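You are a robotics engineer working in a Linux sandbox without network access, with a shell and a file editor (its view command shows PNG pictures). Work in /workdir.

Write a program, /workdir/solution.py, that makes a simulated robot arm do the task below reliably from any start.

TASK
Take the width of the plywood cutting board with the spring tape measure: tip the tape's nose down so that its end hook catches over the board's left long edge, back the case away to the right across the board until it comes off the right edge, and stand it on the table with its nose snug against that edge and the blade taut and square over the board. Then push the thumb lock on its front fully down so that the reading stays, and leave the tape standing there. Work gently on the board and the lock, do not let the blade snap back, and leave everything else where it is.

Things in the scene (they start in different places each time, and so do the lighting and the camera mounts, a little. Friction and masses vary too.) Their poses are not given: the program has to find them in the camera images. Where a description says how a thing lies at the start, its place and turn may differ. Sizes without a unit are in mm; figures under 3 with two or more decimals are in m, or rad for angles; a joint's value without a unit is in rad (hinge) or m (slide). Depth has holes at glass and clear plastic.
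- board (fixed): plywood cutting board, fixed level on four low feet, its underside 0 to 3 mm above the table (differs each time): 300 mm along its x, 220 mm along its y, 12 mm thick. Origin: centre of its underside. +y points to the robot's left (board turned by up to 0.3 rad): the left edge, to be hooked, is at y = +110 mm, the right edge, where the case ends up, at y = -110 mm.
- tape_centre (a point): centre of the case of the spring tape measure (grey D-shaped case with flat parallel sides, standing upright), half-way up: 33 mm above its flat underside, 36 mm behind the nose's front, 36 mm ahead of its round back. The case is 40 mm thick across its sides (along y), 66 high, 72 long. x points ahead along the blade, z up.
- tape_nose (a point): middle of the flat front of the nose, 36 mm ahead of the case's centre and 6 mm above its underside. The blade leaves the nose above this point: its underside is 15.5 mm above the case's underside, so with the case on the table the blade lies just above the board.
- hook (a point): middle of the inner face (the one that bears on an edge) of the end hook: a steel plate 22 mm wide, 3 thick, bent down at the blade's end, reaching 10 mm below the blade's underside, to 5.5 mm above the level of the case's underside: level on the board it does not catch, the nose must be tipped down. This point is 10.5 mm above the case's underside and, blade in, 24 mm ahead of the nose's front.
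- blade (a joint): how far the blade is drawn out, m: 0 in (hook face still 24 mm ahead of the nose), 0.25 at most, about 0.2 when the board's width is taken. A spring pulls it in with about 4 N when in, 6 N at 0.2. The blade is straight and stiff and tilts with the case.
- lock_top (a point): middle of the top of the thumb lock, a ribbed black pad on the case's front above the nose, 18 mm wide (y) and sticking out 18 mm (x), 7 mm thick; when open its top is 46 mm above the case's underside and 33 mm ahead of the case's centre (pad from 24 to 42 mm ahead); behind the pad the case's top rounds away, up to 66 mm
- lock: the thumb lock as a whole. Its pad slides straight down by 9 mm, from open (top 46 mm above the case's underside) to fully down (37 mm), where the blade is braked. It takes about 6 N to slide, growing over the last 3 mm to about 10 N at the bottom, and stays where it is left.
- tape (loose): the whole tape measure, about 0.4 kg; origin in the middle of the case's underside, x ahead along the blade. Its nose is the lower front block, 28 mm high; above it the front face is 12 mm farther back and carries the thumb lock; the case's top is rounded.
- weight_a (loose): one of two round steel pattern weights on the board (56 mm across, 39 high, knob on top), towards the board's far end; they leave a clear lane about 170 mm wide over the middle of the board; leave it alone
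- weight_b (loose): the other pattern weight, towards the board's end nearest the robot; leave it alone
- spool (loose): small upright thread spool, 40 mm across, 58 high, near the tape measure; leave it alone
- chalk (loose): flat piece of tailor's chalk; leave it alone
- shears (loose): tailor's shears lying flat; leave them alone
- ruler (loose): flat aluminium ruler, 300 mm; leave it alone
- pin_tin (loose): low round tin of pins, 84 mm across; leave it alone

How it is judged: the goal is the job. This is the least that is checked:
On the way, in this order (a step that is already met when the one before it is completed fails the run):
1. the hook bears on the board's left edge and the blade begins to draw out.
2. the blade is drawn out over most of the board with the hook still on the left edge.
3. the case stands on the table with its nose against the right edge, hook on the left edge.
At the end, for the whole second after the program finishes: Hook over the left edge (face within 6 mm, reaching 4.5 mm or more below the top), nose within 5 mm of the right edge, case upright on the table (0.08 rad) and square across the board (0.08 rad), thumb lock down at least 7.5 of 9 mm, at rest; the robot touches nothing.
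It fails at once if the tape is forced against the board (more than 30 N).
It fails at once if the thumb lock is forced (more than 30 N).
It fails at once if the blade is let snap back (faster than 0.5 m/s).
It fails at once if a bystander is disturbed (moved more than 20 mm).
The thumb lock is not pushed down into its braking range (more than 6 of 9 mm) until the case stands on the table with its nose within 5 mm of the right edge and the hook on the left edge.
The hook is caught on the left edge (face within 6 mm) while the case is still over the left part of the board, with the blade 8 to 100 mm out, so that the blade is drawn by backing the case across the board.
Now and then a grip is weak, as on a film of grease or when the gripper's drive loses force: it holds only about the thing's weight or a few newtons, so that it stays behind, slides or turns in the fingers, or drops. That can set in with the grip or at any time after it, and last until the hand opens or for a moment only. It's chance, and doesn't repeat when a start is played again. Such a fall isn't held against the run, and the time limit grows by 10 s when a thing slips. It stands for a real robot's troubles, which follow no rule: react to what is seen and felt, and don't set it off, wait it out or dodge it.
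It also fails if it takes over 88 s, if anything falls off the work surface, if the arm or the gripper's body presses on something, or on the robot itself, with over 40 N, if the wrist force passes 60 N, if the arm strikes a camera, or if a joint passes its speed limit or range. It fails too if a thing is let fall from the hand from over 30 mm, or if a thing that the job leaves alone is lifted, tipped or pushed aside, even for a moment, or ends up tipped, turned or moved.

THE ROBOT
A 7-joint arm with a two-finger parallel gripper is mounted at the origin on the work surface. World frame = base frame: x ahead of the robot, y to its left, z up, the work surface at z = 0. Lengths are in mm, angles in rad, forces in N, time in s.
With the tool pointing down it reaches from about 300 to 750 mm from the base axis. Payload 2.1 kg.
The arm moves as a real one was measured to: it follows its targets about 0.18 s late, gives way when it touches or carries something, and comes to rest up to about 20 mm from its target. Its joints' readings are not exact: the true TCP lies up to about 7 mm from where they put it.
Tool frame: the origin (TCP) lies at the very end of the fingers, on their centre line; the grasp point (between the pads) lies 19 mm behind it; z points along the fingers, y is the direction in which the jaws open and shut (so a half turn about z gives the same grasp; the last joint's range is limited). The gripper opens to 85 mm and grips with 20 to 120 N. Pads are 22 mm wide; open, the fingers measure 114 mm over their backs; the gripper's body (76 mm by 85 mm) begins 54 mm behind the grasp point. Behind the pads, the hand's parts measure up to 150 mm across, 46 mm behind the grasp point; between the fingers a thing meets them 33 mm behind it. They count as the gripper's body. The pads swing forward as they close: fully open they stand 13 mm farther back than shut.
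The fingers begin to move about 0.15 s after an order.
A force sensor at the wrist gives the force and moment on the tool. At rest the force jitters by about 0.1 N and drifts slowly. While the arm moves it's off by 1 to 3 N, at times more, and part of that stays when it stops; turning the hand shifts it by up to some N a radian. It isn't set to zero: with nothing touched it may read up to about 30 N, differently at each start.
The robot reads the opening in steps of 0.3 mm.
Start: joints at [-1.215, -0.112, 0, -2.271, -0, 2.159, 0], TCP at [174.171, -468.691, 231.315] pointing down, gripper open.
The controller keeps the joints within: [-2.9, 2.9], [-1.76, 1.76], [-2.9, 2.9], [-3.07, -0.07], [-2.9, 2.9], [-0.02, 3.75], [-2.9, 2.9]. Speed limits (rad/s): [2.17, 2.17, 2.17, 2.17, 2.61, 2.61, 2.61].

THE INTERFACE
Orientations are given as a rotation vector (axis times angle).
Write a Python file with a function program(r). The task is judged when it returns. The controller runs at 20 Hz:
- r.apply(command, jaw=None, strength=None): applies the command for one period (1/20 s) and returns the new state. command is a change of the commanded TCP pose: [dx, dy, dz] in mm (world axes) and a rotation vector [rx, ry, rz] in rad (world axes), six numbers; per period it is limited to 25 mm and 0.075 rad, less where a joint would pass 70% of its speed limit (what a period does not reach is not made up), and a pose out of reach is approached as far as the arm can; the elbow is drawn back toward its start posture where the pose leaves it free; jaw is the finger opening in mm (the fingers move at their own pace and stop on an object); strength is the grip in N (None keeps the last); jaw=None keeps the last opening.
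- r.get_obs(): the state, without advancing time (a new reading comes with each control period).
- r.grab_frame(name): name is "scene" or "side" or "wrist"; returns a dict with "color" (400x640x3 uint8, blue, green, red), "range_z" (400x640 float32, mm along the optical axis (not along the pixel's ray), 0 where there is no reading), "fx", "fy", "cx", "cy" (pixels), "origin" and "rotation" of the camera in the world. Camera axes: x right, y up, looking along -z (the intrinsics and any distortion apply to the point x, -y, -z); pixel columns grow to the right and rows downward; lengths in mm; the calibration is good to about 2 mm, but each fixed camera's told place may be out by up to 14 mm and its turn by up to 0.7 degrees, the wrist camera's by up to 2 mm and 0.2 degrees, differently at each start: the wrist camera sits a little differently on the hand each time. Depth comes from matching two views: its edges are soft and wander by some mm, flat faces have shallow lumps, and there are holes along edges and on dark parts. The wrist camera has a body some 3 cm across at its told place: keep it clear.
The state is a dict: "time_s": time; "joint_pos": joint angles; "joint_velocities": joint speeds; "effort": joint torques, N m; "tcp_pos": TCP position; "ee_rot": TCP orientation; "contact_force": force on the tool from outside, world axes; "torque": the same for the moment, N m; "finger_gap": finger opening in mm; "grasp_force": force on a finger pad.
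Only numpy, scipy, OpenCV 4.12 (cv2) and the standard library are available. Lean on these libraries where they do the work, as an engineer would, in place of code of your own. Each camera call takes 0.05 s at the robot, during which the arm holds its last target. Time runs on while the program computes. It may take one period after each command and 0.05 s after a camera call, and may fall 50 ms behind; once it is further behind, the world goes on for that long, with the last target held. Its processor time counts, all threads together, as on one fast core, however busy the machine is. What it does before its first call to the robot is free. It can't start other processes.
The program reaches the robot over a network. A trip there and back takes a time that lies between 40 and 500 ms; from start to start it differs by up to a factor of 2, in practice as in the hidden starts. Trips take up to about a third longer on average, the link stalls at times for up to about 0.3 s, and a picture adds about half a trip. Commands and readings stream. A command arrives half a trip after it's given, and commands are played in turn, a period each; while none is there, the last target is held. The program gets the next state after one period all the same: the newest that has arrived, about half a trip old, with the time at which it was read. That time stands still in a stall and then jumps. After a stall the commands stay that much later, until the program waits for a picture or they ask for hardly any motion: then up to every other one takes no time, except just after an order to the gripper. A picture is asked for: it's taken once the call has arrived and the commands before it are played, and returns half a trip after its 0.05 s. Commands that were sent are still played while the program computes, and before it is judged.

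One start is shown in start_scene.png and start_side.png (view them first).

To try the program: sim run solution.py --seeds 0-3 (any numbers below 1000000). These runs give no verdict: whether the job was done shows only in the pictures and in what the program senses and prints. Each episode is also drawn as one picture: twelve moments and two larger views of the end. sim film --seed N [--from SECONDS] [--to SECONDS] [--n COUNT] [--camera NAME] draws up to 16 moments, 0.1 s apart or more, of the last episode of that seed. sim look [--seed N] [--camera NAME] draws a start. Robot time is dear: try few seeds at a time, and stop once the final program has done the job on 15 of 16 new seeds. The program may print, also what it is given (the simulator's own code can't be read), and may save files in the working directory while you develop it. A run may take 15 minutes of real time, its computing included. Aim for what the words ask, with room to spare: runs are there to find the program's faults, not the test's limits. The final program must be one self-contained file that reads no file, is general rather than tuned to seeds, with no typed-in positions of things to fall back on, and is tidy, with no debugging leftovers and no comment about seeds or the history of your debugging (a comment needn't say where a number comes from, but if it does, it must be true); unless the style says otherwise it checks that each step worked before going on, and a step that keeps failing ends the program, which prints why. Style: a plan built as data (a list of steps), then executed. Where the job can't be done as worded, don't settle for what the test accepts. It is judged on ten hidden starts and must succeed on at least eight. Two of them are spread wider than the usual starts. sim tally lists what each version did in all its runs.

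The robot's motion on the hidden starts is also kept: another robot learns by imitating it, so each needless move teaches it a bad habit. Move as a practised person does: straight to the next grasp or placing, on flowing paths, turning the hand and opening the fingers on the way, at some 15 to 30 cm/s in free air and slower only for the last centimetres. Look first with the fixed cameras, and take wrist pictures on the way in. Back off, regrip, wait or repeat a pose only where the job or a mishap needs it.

View /workdir/start_scene.png

View /workdir/start_side.png

```bash
cd /workdir; ls -la; sim --help; sim run --help; sim look --help; sim film --help; nproc; python3 -c "import matplotlib; print(matplotlib.__version__)"
```

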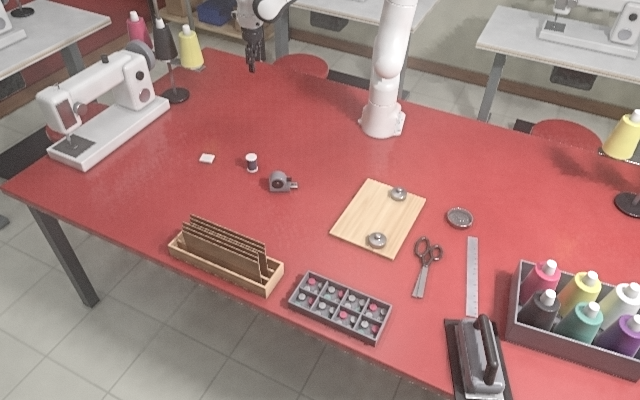

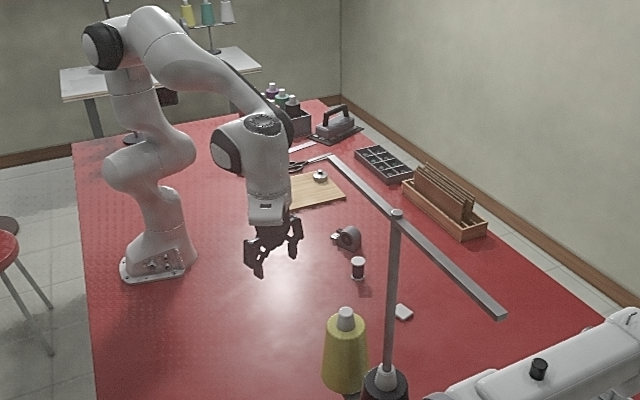

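```text
total 748
drwxr-xr-x  3 agent agent   4096 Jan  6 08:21 .
drwxr-xr-x 23 root  root    4096 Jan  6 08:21 ..
drwxr-xr-x  2 agent agent   4096 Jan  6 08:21 pics
-rw-r--r--  1 agent agent 374028 Jan  1  1970 start_scene.png
-rw-r--r--  1 agent agent 376640 Jan  1  1970 start_side.png
usage: sim [-h] {run,look,film,tally} ...

positional arguments:
  {run,look,film,tally}

options:
  -h, --help            show this help message and exit
usage: sim run [-h] [--seeds SEEDS] [--film] program

positional arguments:
  program

options:
  -h, --help     show this help message and exit
  --seeds SEEDS
  --film
usage: sim look [-h] [--seed SEED] [--camera CAMERA]

options:
  -h, --help       show this help message and exit
  --seed SEED
  --camera CAMERA
usage: sim film [-h] [--seed SEED] [--from START] [--to STOP] [--n N]
                [--camera CAMERA]

options:
  -h, --help       show this help message and exit
  --seed SEED
  --from START
  --to STOP
  --n N
  --camera CAMERA
4
Traceback (most recent call last):
  File "<string>", line 1, in <module>
    import matplotlib; print(matplotlib.__version__)
    ^^^^^^^^^^^^^^^^^
ModuleNotFoundError: No module named 'matplotlib'
```

```bash
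cd /workdir; mkdir -p d; cat > grab.py <<'E'
import numpy as np, pickle, time, os
def program(r):
    o=r.get_obs(); print(o)
    out={'obs':o}
    for n in ("scene","side","wrist"):
        f=r.grab_frame(n); out[n]=f
        print(n,{k:v for k,v in f.items() if k not in('color','range_z')}, r.get_obs()['time_s'])
    k=len(os.listdir('/workdir/d'))
    pickle.dump(out,open('/workdir/d/s_%d.pk'%time.time_ns(),'wb'))
E
time sim run grab.py --seeds 0-5; ls d pics; sim tally
```

```text
seed 0: ran (1.82 s)
  peaks (forces smoothed over 0.04 s; joint_speed as a share of its limit): {'wrist_N': 0.1, 'joint_speed': 0.0}
  printed:
    {'time_s': 0.0, 'joint_pos': array([-1.21500180e+00, -1.06949493e-01,  3.25712268e-06, -2.27074042e+00,
           -5.71865432e-08,  2.15903852e+00,  3.27761241e-06]), 'joint_velocities': array([-0.00267298, -0.00121951, -0.00218753,  0.00023282,  0.00160416,
            0.00442852,  0.00022905]), 'effort': array([-7.95881908e-03, -2.67835940e+01, -1.11134759e-01,  2.28887052e+01,
            5.80868169e-01,  2.58304060e+00,  9.49234628e-03]), 'tcp_pos': array([ 173.99781198, -468.22355349,  229.00361697]), 'ee_rot': array([-2.57725779,  1.79172372,  0.00612447]), 'contact_force': array([  8.24238711,  16.0583841 , -26.9116042 ]), 'torque': array([ 0.51133977, -0.0128366 ,  0.14614956]), 'grasp_force': 0.0, 'finger_gap': 85.492}
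    scene {'fx': 476.34539939319484, 'fy': 476.34539939319484, 'cx': 322.4051559018025, 'cy': 194.9626631505907, 'origin': array([1537.58162   ,  502.16887796, 1162.19613479]), 'rotation': array([0.51858487, 0.79115599, 1.89354983])} 0.125
    side {'fx': 506.6547510058478, 'fy': 506.6547510058478, 'cx': 324.9847040798713, 'cy': 203.35180912182358, 'origin': array([  -61.86347451, -1307.28732079,   933.79794609]), 'rotation': array([ 1.00714231, -0.21377451, -0.3781836 ])} 0.2667
    wrist {'fx': 306.2452702146967, 'fy': 306.2452702146967, 'cx': 318.6468653416455, 'cy': 201.74468657589807, 'origin': array([ 149.38324558, -405.34103257,  371.90233353]), 'rotation': array([-0.2647374 , -0.04863631,  0.35370038])} 0.475
seed 1: ran (1.7 s)
  peaks (forces smoothed over 0.04 s; joint_speed as a share of its limit): {'wrist_N': 0.1, 'joint_speed': 0.0}
  printed:
    {'time_s': 0.0, 'joint_pos': array([-1.21499975e+00, -1.06947608e-01,  3.88753610e-07, -2.27074247e+00,
            5.23829869e-07,  2.15904396e+00, -7.87772834e-07]), 'joint_velocities': array([-0.00227252, -0.00020248,  0.00303727,  0.00260193,  0.00194792,
            0.00234981,  0.00101363]), 'effort': array([-6.82238581e-03, -2.67751379e+01, -1.07069583e-01,  2.28987713e+01,
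            5.88400794e-01,  2.58628836e+00,  9.35994583e-03]), 'tcp_pos': array([ 173.99772931, -468.22407227,  229.00222315]), 'ee_rot': array([-2.57726061,  1.79172004,  0.00612181]), 'contact_force': array([  2.45117727, -15.15455316,  -6.93535594]), 'torque': array([ 0.03774812, -0.01976695,  0.03258156]), 'grasp_force': 0.0, 'finger_gap': 85.492}
    scene {'fx': 476.34539939319484, 'fy': 476.34539939319484, 'cx': 322.4051559018025, 'cy': 194.9626631505907, 'origin': array([1543.83596231,  483.09189129, 1116.15987694]), 'rotation': array([0.52306144, 0.78988979, 1.87310299])} 0.1083
    side {'fx': 506.6547510058478, 'fy': 506.6547510058478, 'cx': 324.9847040798713, 'cy': 203.35180912182358, 'origin': array([  -62.07359224, -1293.79001633,   949.17769607]), 'rotation': array([ 0.99870645, -0.19873347, -0.41342423])} 0.2417
    wrist {'fx': 306.2452702146967, 'fy': 306.2452702146967, 'cx': 318.6468653416455, 'cy': 201.74468657589807, 'origin': array([ 149.38322181, -405.34107466,  371.9027574 ]), 'rotation': array([-0.26473745, -0.04863636,  0.35370048])} 0.375
seed 2: ran (1.82 s)
  peaks (forces smoothed over 0.04 s; joint_speed as a share of its limit): {'wrist_N': 0.1, 'joint_speed': 0.0}
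  printed:
    {'time_s': 0.0, 'joint_pos': array([-1.21499698e+00, -1.06947537e-01,  1.71159433e-06, -2.27074062e+00,
           -1.71390258e-06,  2.15904561e+00,  5.82951111e-07]), 'joint_velocities': array([ 0.00177269,  0.00089016,  0.00172164, -0.00176367,  0.00160986,
            0.00095248,  0.00016711]), 'effort': array([-8.11137113e-03, -2.67828997e+01, -1.19707957e-01,  2.28886129e+01,
            5.83184820e-01,  2.58361451e+00,  3.45690926e-04]), 'tcp_pos': array([ 173.99967562, -468.22468076,  229.00316822]), 'ee_rot': array([-2.57726712,  1.791717  ,  0.00611919]), 'contact_force': array([ -0.61432625,  -5.90175002, -23.05372856]), 'torque': array([ 0.13273213, -0.34377192,  0.08256025]), 'grasp_force': 0.0, 'finger_gap': 85.492}
    scene {'fx': 476.34539939319484, 'fy': 476.34539939319484, 'cx': 322.4051559018025, 'cy': 194.9626631505907, 'origin': array([1554.32636483,  514.77163233, 1140.03364739]), 'rotation': array([0.49788455, 0.80583934, 1.8784334 ])} 0.225
    side {'fx': 506.6547510058478, 'fy': 506.6547510058478, 'cx': 324.9847040798713, 'cy': 203.35180912182358, 'origin': array([  -63.58694079, -1284.93038712,   972.349293  ]), 'rotation': array([ 0.98720193, -0.22846486, -0.3857109 ])} 0.35
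    wrist {'fx': 306.2452702146967, 'fy': 306.2452702146967, 'cx': 318.6468653416455, 'cy': 201.74468657589807, 'origin': array([ 149.38329005, -405.34166306,  371.90327101]), 'rotation': array([-0.26473803, -0.04863638,  0.35370045])} 0.4833
seed 3: ran (1.67 s)
  peaks (forces smoothed over 0.04 s; joint_speed as a share of its limit): {'wrist_N': 0.1, 'joint_speed': 0.0}
  printed:
    {'time_s': 0.0, 'joint_pos': array([-1.21499897e+00, -1.06947907e-01, -3.42710017e-07, -2.27074085e+00,
            3.29204390e-06,  2.15904288e+00,  1.23151386e-06]), 'joint_velocities': array([ 0.00034321,  0.00143065, -0.00045995, -0.00112605,  0.00028309,
           -0.00139517, -0.00019002]), 'effort': array([ 4.73817933e-04, -2.67792886e+01, -1.15293098e-01,  2.28808903e+01,
            5.82964976e-01,  2.58852267e+00,  1.11247790e-02]), 'tcp_pos': array([ 173.99838326, -468.2242766 ,  229.00301068]), 'ee_rot': array([-2.57725626,  1.79172373,  0.0061186 ]), 'contact_force': array([ 7.53271258, -0.11739077,  0.53332973]), 'torque': array([-0.00916948, -0.10269223,  0.05254871]), 'grasp_force': 0.0, 'finger_gap': 85.492}
    scene {'fx': 476.34539939319484, 'fy': 476.34539939319484, 'cx': 322.4051559018025, 'cy': 194.9626631505907, 'origin': array([1556.1532673 ,  501.13764141, 1141.88766204]), 'rotation': array([0.49864371, 0.80494749, 1.88230278])} 0.1
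    side {'fx': 506.6547510058478, 'fy': 506.6547510058478, 'cx': 324.9847040798713, 'cy': 203.35180912182358, 'origin': array([  -82.49565958, -1275.76402069,   938.26699302]), 'rotation': array([ 0.99448737, -0.23236857, -0.3860312 ])} 0.2167
    wrist {'fx': 306.2452702146967, 'fy': 306.2452702146967, 'cx': 318.6468653416455, 'cy': 201.74468657589807, 'origin': array([ 149.38329202, -405.34120552,  371.90261957]), 'rotation': array([-0.26473753, -0.04863634,  0.35370048])} 0.3417
seed 4: ran (1.74 s)
  peaks (forces smoothed over 0.04 s; joint_speed as a share of its limit): {'wrist_N': 0.1, 'joint_speed': 0.0}
  printed:
    {'time_s': 0.0, 'joint_pos': array([-1.21499926e+00, -1.06947521e-01,  1.13079341e-06, -2.27073920e+00,
            9.52874260e-07,  2.15904274e+00, -3.23182534e-06]), 'joint_velocities': array([-0.00072623, -0.00130145, -0.00117676,  0.00087868,  0.0013334 ,
           -0.00027747, -0.00019712]), 'effort': array([-5.07673745e-03, -2.67897433e+01, -1.18383247e-01,  2.28901637e+01,
            5.79118171e-01,  2.59474685e+00, -1.70280859e-03]), 'tcp_pos': array([ 173.99873184, -468.22481347,  229.00354972]), 'ee_rot': array([-2.57726441,  1.79171613,  0.00611904]), 'contact_force': array([-18.64844414,  -1.48048246,  -5.68641971]), 'torque': array([-0.07269227,  0.50552068,  0.16286425]), 'grasp_force': 0.0, 'finger_gap': 85.492}
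    scene {'fx': 476.34539939319484, 'fy': 476.34539939319484, 'cx': 322.4051559018025, 'cy': 194.9626631505907, 'origin': array([1552.86976749,  523.7957002 , 1148.3768309 ]), 'rotation': array([0.51882297, 0.81746852, 1.86675107])} 0.1167
    side {'fx': 506.6547510058478, 'fy': 506.6547510058478, 'cx': 324.9847040798713, 'cy': 203.35180912182358, 'origin': array([  -46.81004154, -1323.68755753,   963.94376693]), 'rotation': array([ 0.9990471 , -0.19275256, -0.3574956 ])} 0.2583
    wrist {'fx': 306.2452702146967, 'fy': 306.2452702146967, 'cx': 318.6468653416455, 'cy': 201.74468657589807, 'origin': array([ 149.38317938, -405.34091638,  371.90280375]), 'rotation': array([-0.26473757, -0.04863627,  0.35370064])} 0.4083
seed 5: ran (1.96 s)
  peaks (forces smoothed over 0.04 s; joint_speed as a share of its limit): {'wrist_N': 0.1, 'joint_speed': 0.0}
  printed:
    {'time_s': 0.0, 'joint_pos': array([-1.21499882e+00, -1.06949702e-01,  5.95984937e-07, -2.27074399e+00,
            1.34359326e-06,  2.15904015e+00, -3.85477957e-06]), 'joint_velocities': array([-0.00127765, -0.00251287,  0.00091325,  0.00019013,  0.0014902 ,
           -0.00318283, -0.00178489]), 'effort': array([-1.54970149e-03, -2.67917971e+01, -1.10633058e-01,  2.28769980e+01,
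            5.77592240e-01,  2.58151444e+00,  1.29431703e-02]), 'tcp_pos': array([ 173.99787815, -468.22241839,  229.00225573]), 'ee_rot': array([-2.577262  ,  1.79171385,  0.00612537]), 'contact_force': array([  3.76475067, -18.92064158,  -3.6669978 ]), 'torque': array([-1.27091265, -0.13477189, -0.58764648]), 'grasp_force': 0.0, 'finger_gap': 85.492}
    scene {'fx': 476.34539939319484, 'fy': 476.34539939319484, 'cx': 322.4051559018025, 'cy': 194.9626631505907, 'origin': array([1547.73085615,  495.02107707, 1144.74150747]), 'rotation': array([0.51782194, 0.80773105, 1.91262705])} 0.1083
    side {'fx': 506.6547510058478, 'fy': 506.6547510058478, 'cx': 324.9847040798713, 'cy': 203.35180912182358, 'origin': array([  -83.44974197, -1297.88522491,   959.06183713]), 'rotation': array([ 1.01715801, -0.20520016, -0.41058385])} 0.475
    wrist {'fx': 306.2452702146967, 'fy': 306.2452702146967, 'cx': 318.6468653416455, 'cy': 201.74468657589807, 'origin': array([ 149.38328679, -405.34159271,  371.90296648]), 'rotation': array([-0.26473751, -0.04863635,  0.35370055])} 0.625
6 run
d:
s_1799223740510246837.pk
s_1799223740523515907.pk
s_1799223740537754818.pk
s_1799223740613397511.pk
s_1799223744329503398.pk
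s_1799223744377814970.pk

pics:
version 1, grab.py: 6 runs, on seeds 0-5; peak wrist force 0 N, highest fall 0 mm, largest shift of a thing to be left alone 0 mm
The program as it stands hasn't run.

real	0m8.666s
user	0m0.018s
sys	0m0.009s
```

```bash
cd /workdir; cat > common.py <<'E'
import numpy as np, cv2, pickle, glob
from scipy.spatial.transform import Rotation as Rot
def cloud(f):
    z=f['range_z']; v,u=np.mgrid[:400,:640]
    p=np.stack([(u-f['cx'])/f['fx']*z, -(v-f['cy'])/f['fy']*z, -z],-1)
    return p@Rot.from_rotvec(f['rotation']).as_matrix().T+f['origin'], z>0
def proj(f,P):
    p=(np.asarray(P,float)-f['origin'])@Rot.from_rotvec(f['rotation']).as_matrix()
    return np.stack([f['cx']+f['fx']*p[...,0]/-p[...,2], f['cy']-f['fy']*p[...,1]/-p[...,2]],-1)
def hcol(h,ok,lo=-10,hi=70):
    c=cv2.applyColorMap(np.clip((h-lo)/(hi-lo)*255,0,255).astype(np.uint8),cv2.COLORMAP_TURBO); c[~ok]=0; return c
E
cat > v1.py <<'E'
from common import *
rows=[]
for fn in sorted(glob.glob('d/s_*')):
    d=pickle.load(open(fn,'rb')); row=[]
    for n,(x,y) in (('scene',(180,110)),('side',(190,130))):
        f=d[n]; P,ok=cloud(f)
        for im in (f['color'],hcol(P[...,2],ok)):
            row.append(cv2.resize(im[y:y+190,x:x+300],None,fx=1.6,fy=1.6))
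    rows.append(np.hstack(row))
cv2.imwrite('a.png',np.vstack(rows))
f=d['wrist'];P,ok=cloud(f)
cv2.imwrite('b.png',np.hstack([f['color'],hcol(P[...,2],ok)]))
o=d['obs'];R=Rot.from_rotvec(o['ee_rot']).as_matrix()
print(R.T@(f['origin']-o['tcp_pos']), R.T@Rot.from_rotvec(f['rotation']).as_matrix(),R)
E
python3 v1.py
```

View /workdir/a.png

View /workdir/b.png

```text
[ -68.19534145    1.16876893 -142.57811495] [[-1.75909597e-04 -9.63098578e-01 -2.69148840e-01]
 [-9.99999489e-01 -9.85519834e-05  1.00622682e-03]
 [-9.95620775e-04  2.69148879e-01 -9.63098068e-01]] [[ 3.48337568e-01 -9.37367697e-01 -1.65505260e-03]
 [-9.37357102e-01 -3.48341500e-01  4.45672347e-03]
 [-4.75411212e-03 -1.06890732e-06 -9.99988699e-01]]
```

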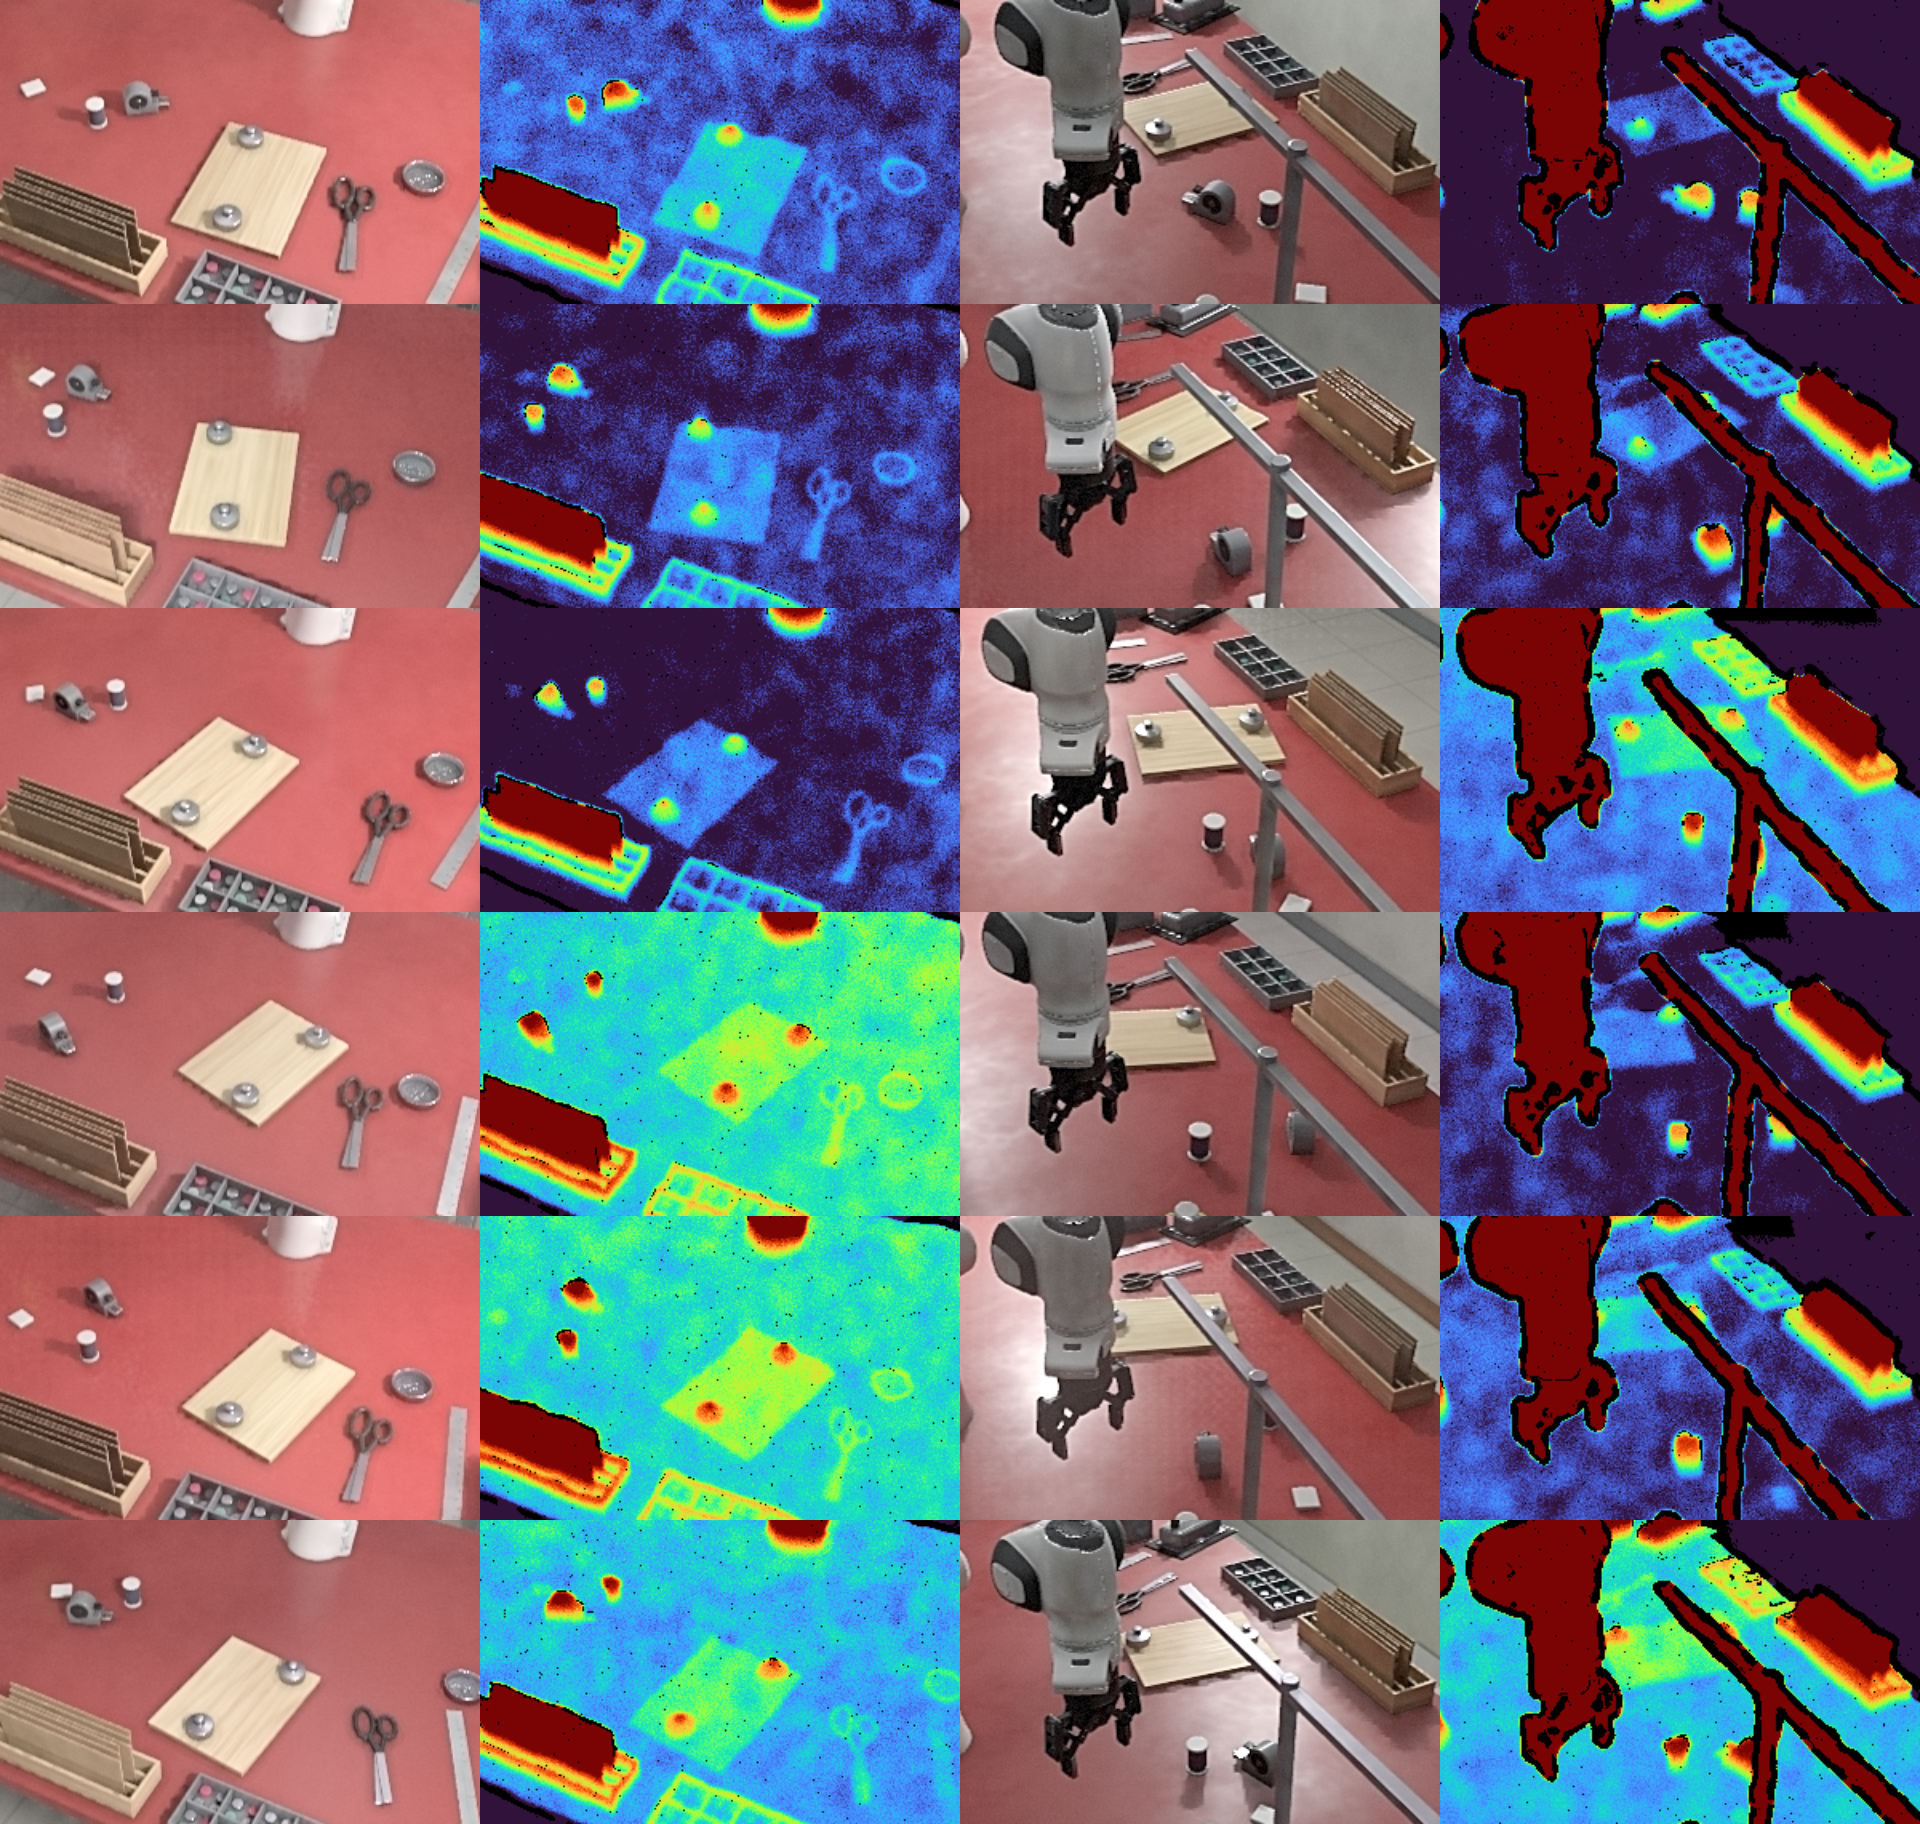

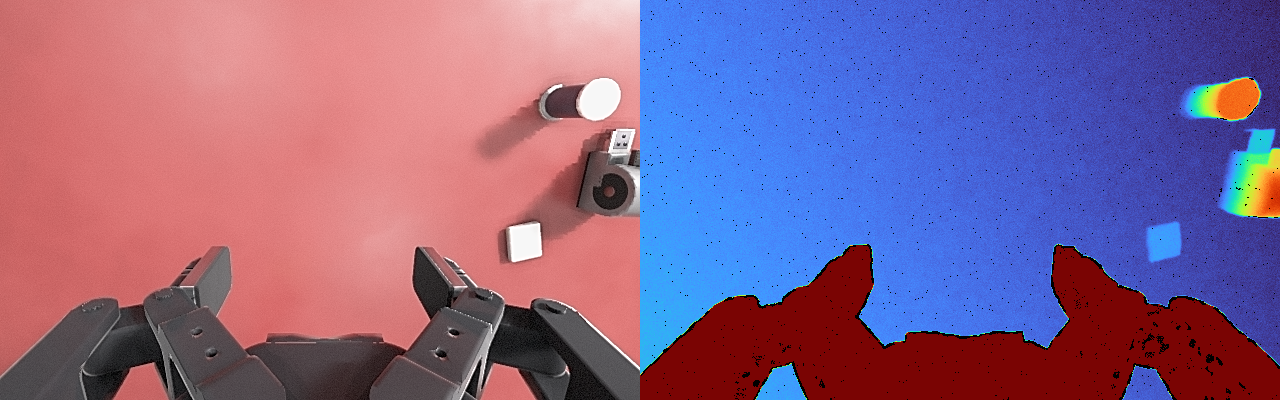

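```bash
cd /workdir; cat > v2.py <<'E'
from common import *
rows=[]
for fn in sorted(glob.glob('d/s_*')):
    d=pickle.load(open(fn,'rb')); f=d['scene']; P,ok=cloud(f)
    m=ok&(P[...,0]>150)&(P[...,0]<800)&(abs(P[...,1])<600)&(abs(P[...,2])<45)
    Q=P[m]; A=np.c_[Q[:,:2],np.ones(len(Q))]; c=np.array([0,0,np.median(Q[:,2])])
    for t in (15,8,5,4):
        k=abs(Q[:,2]-A@c)<t; c=np.linalg.lstsq(A[k],Q[k,2],rcond=None)[0]
    print(c,np.std((Q[:,2]-A@c)[k]))
    h=P[...,2]-P[...,0]*c[0]-P[...,1]*c[1]-c[2]
    im=np.zeros((600,1000,3),np.uint8); im2=im.copy()
    m=ok&(P[...,0]>200)&(P[...,0]<795)&(abs(P[...,1]+100)<495)&(h<100)
    o=np.argsort(h[m]); col=hcol(h,ok)[m][o]
    for p,cc,c2 in zip(P[m][o],col,f['color'][m][o]):
        cv2.circle(im,(int(p[1]+600),int(p[0]-200)),2,cc.tolist(),-1)
        cv2.circle(im2,(int(p[1]+600),int(p[0]-200)),3,c2.tolist(),-1)
    rows.append(cv2.resize(np.hstack([im,im2]),None,fx=.7,fy=.7))
cv2.imwrite('a.png',np.vstack(rows[:4]))
E
python3 v2.py
```

View /workdir/a.png

```text
[ 4.94702586e-03 -3.73860152e-03 -4.78606758e+00] 2.107594356307662
[ 3.14772245e-03  6.57052447e-03 -9.42384858e+00] 2.1120041936380316
[ 1.12551710e-03  1.21572009e-02 -1.23366220e+01] 2.1244024190720414
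[-6.87197369e-03  9.59369594e-03  1.96414832e+01] 2.1198062242127578
[-5.80778819e-03  4.78443785e-04  1.82064084e+01] 2.1258928327270565
[-5.28485579e-03 -4.16390768e-03  1.16515724e+01] 2.1241457959186065
```

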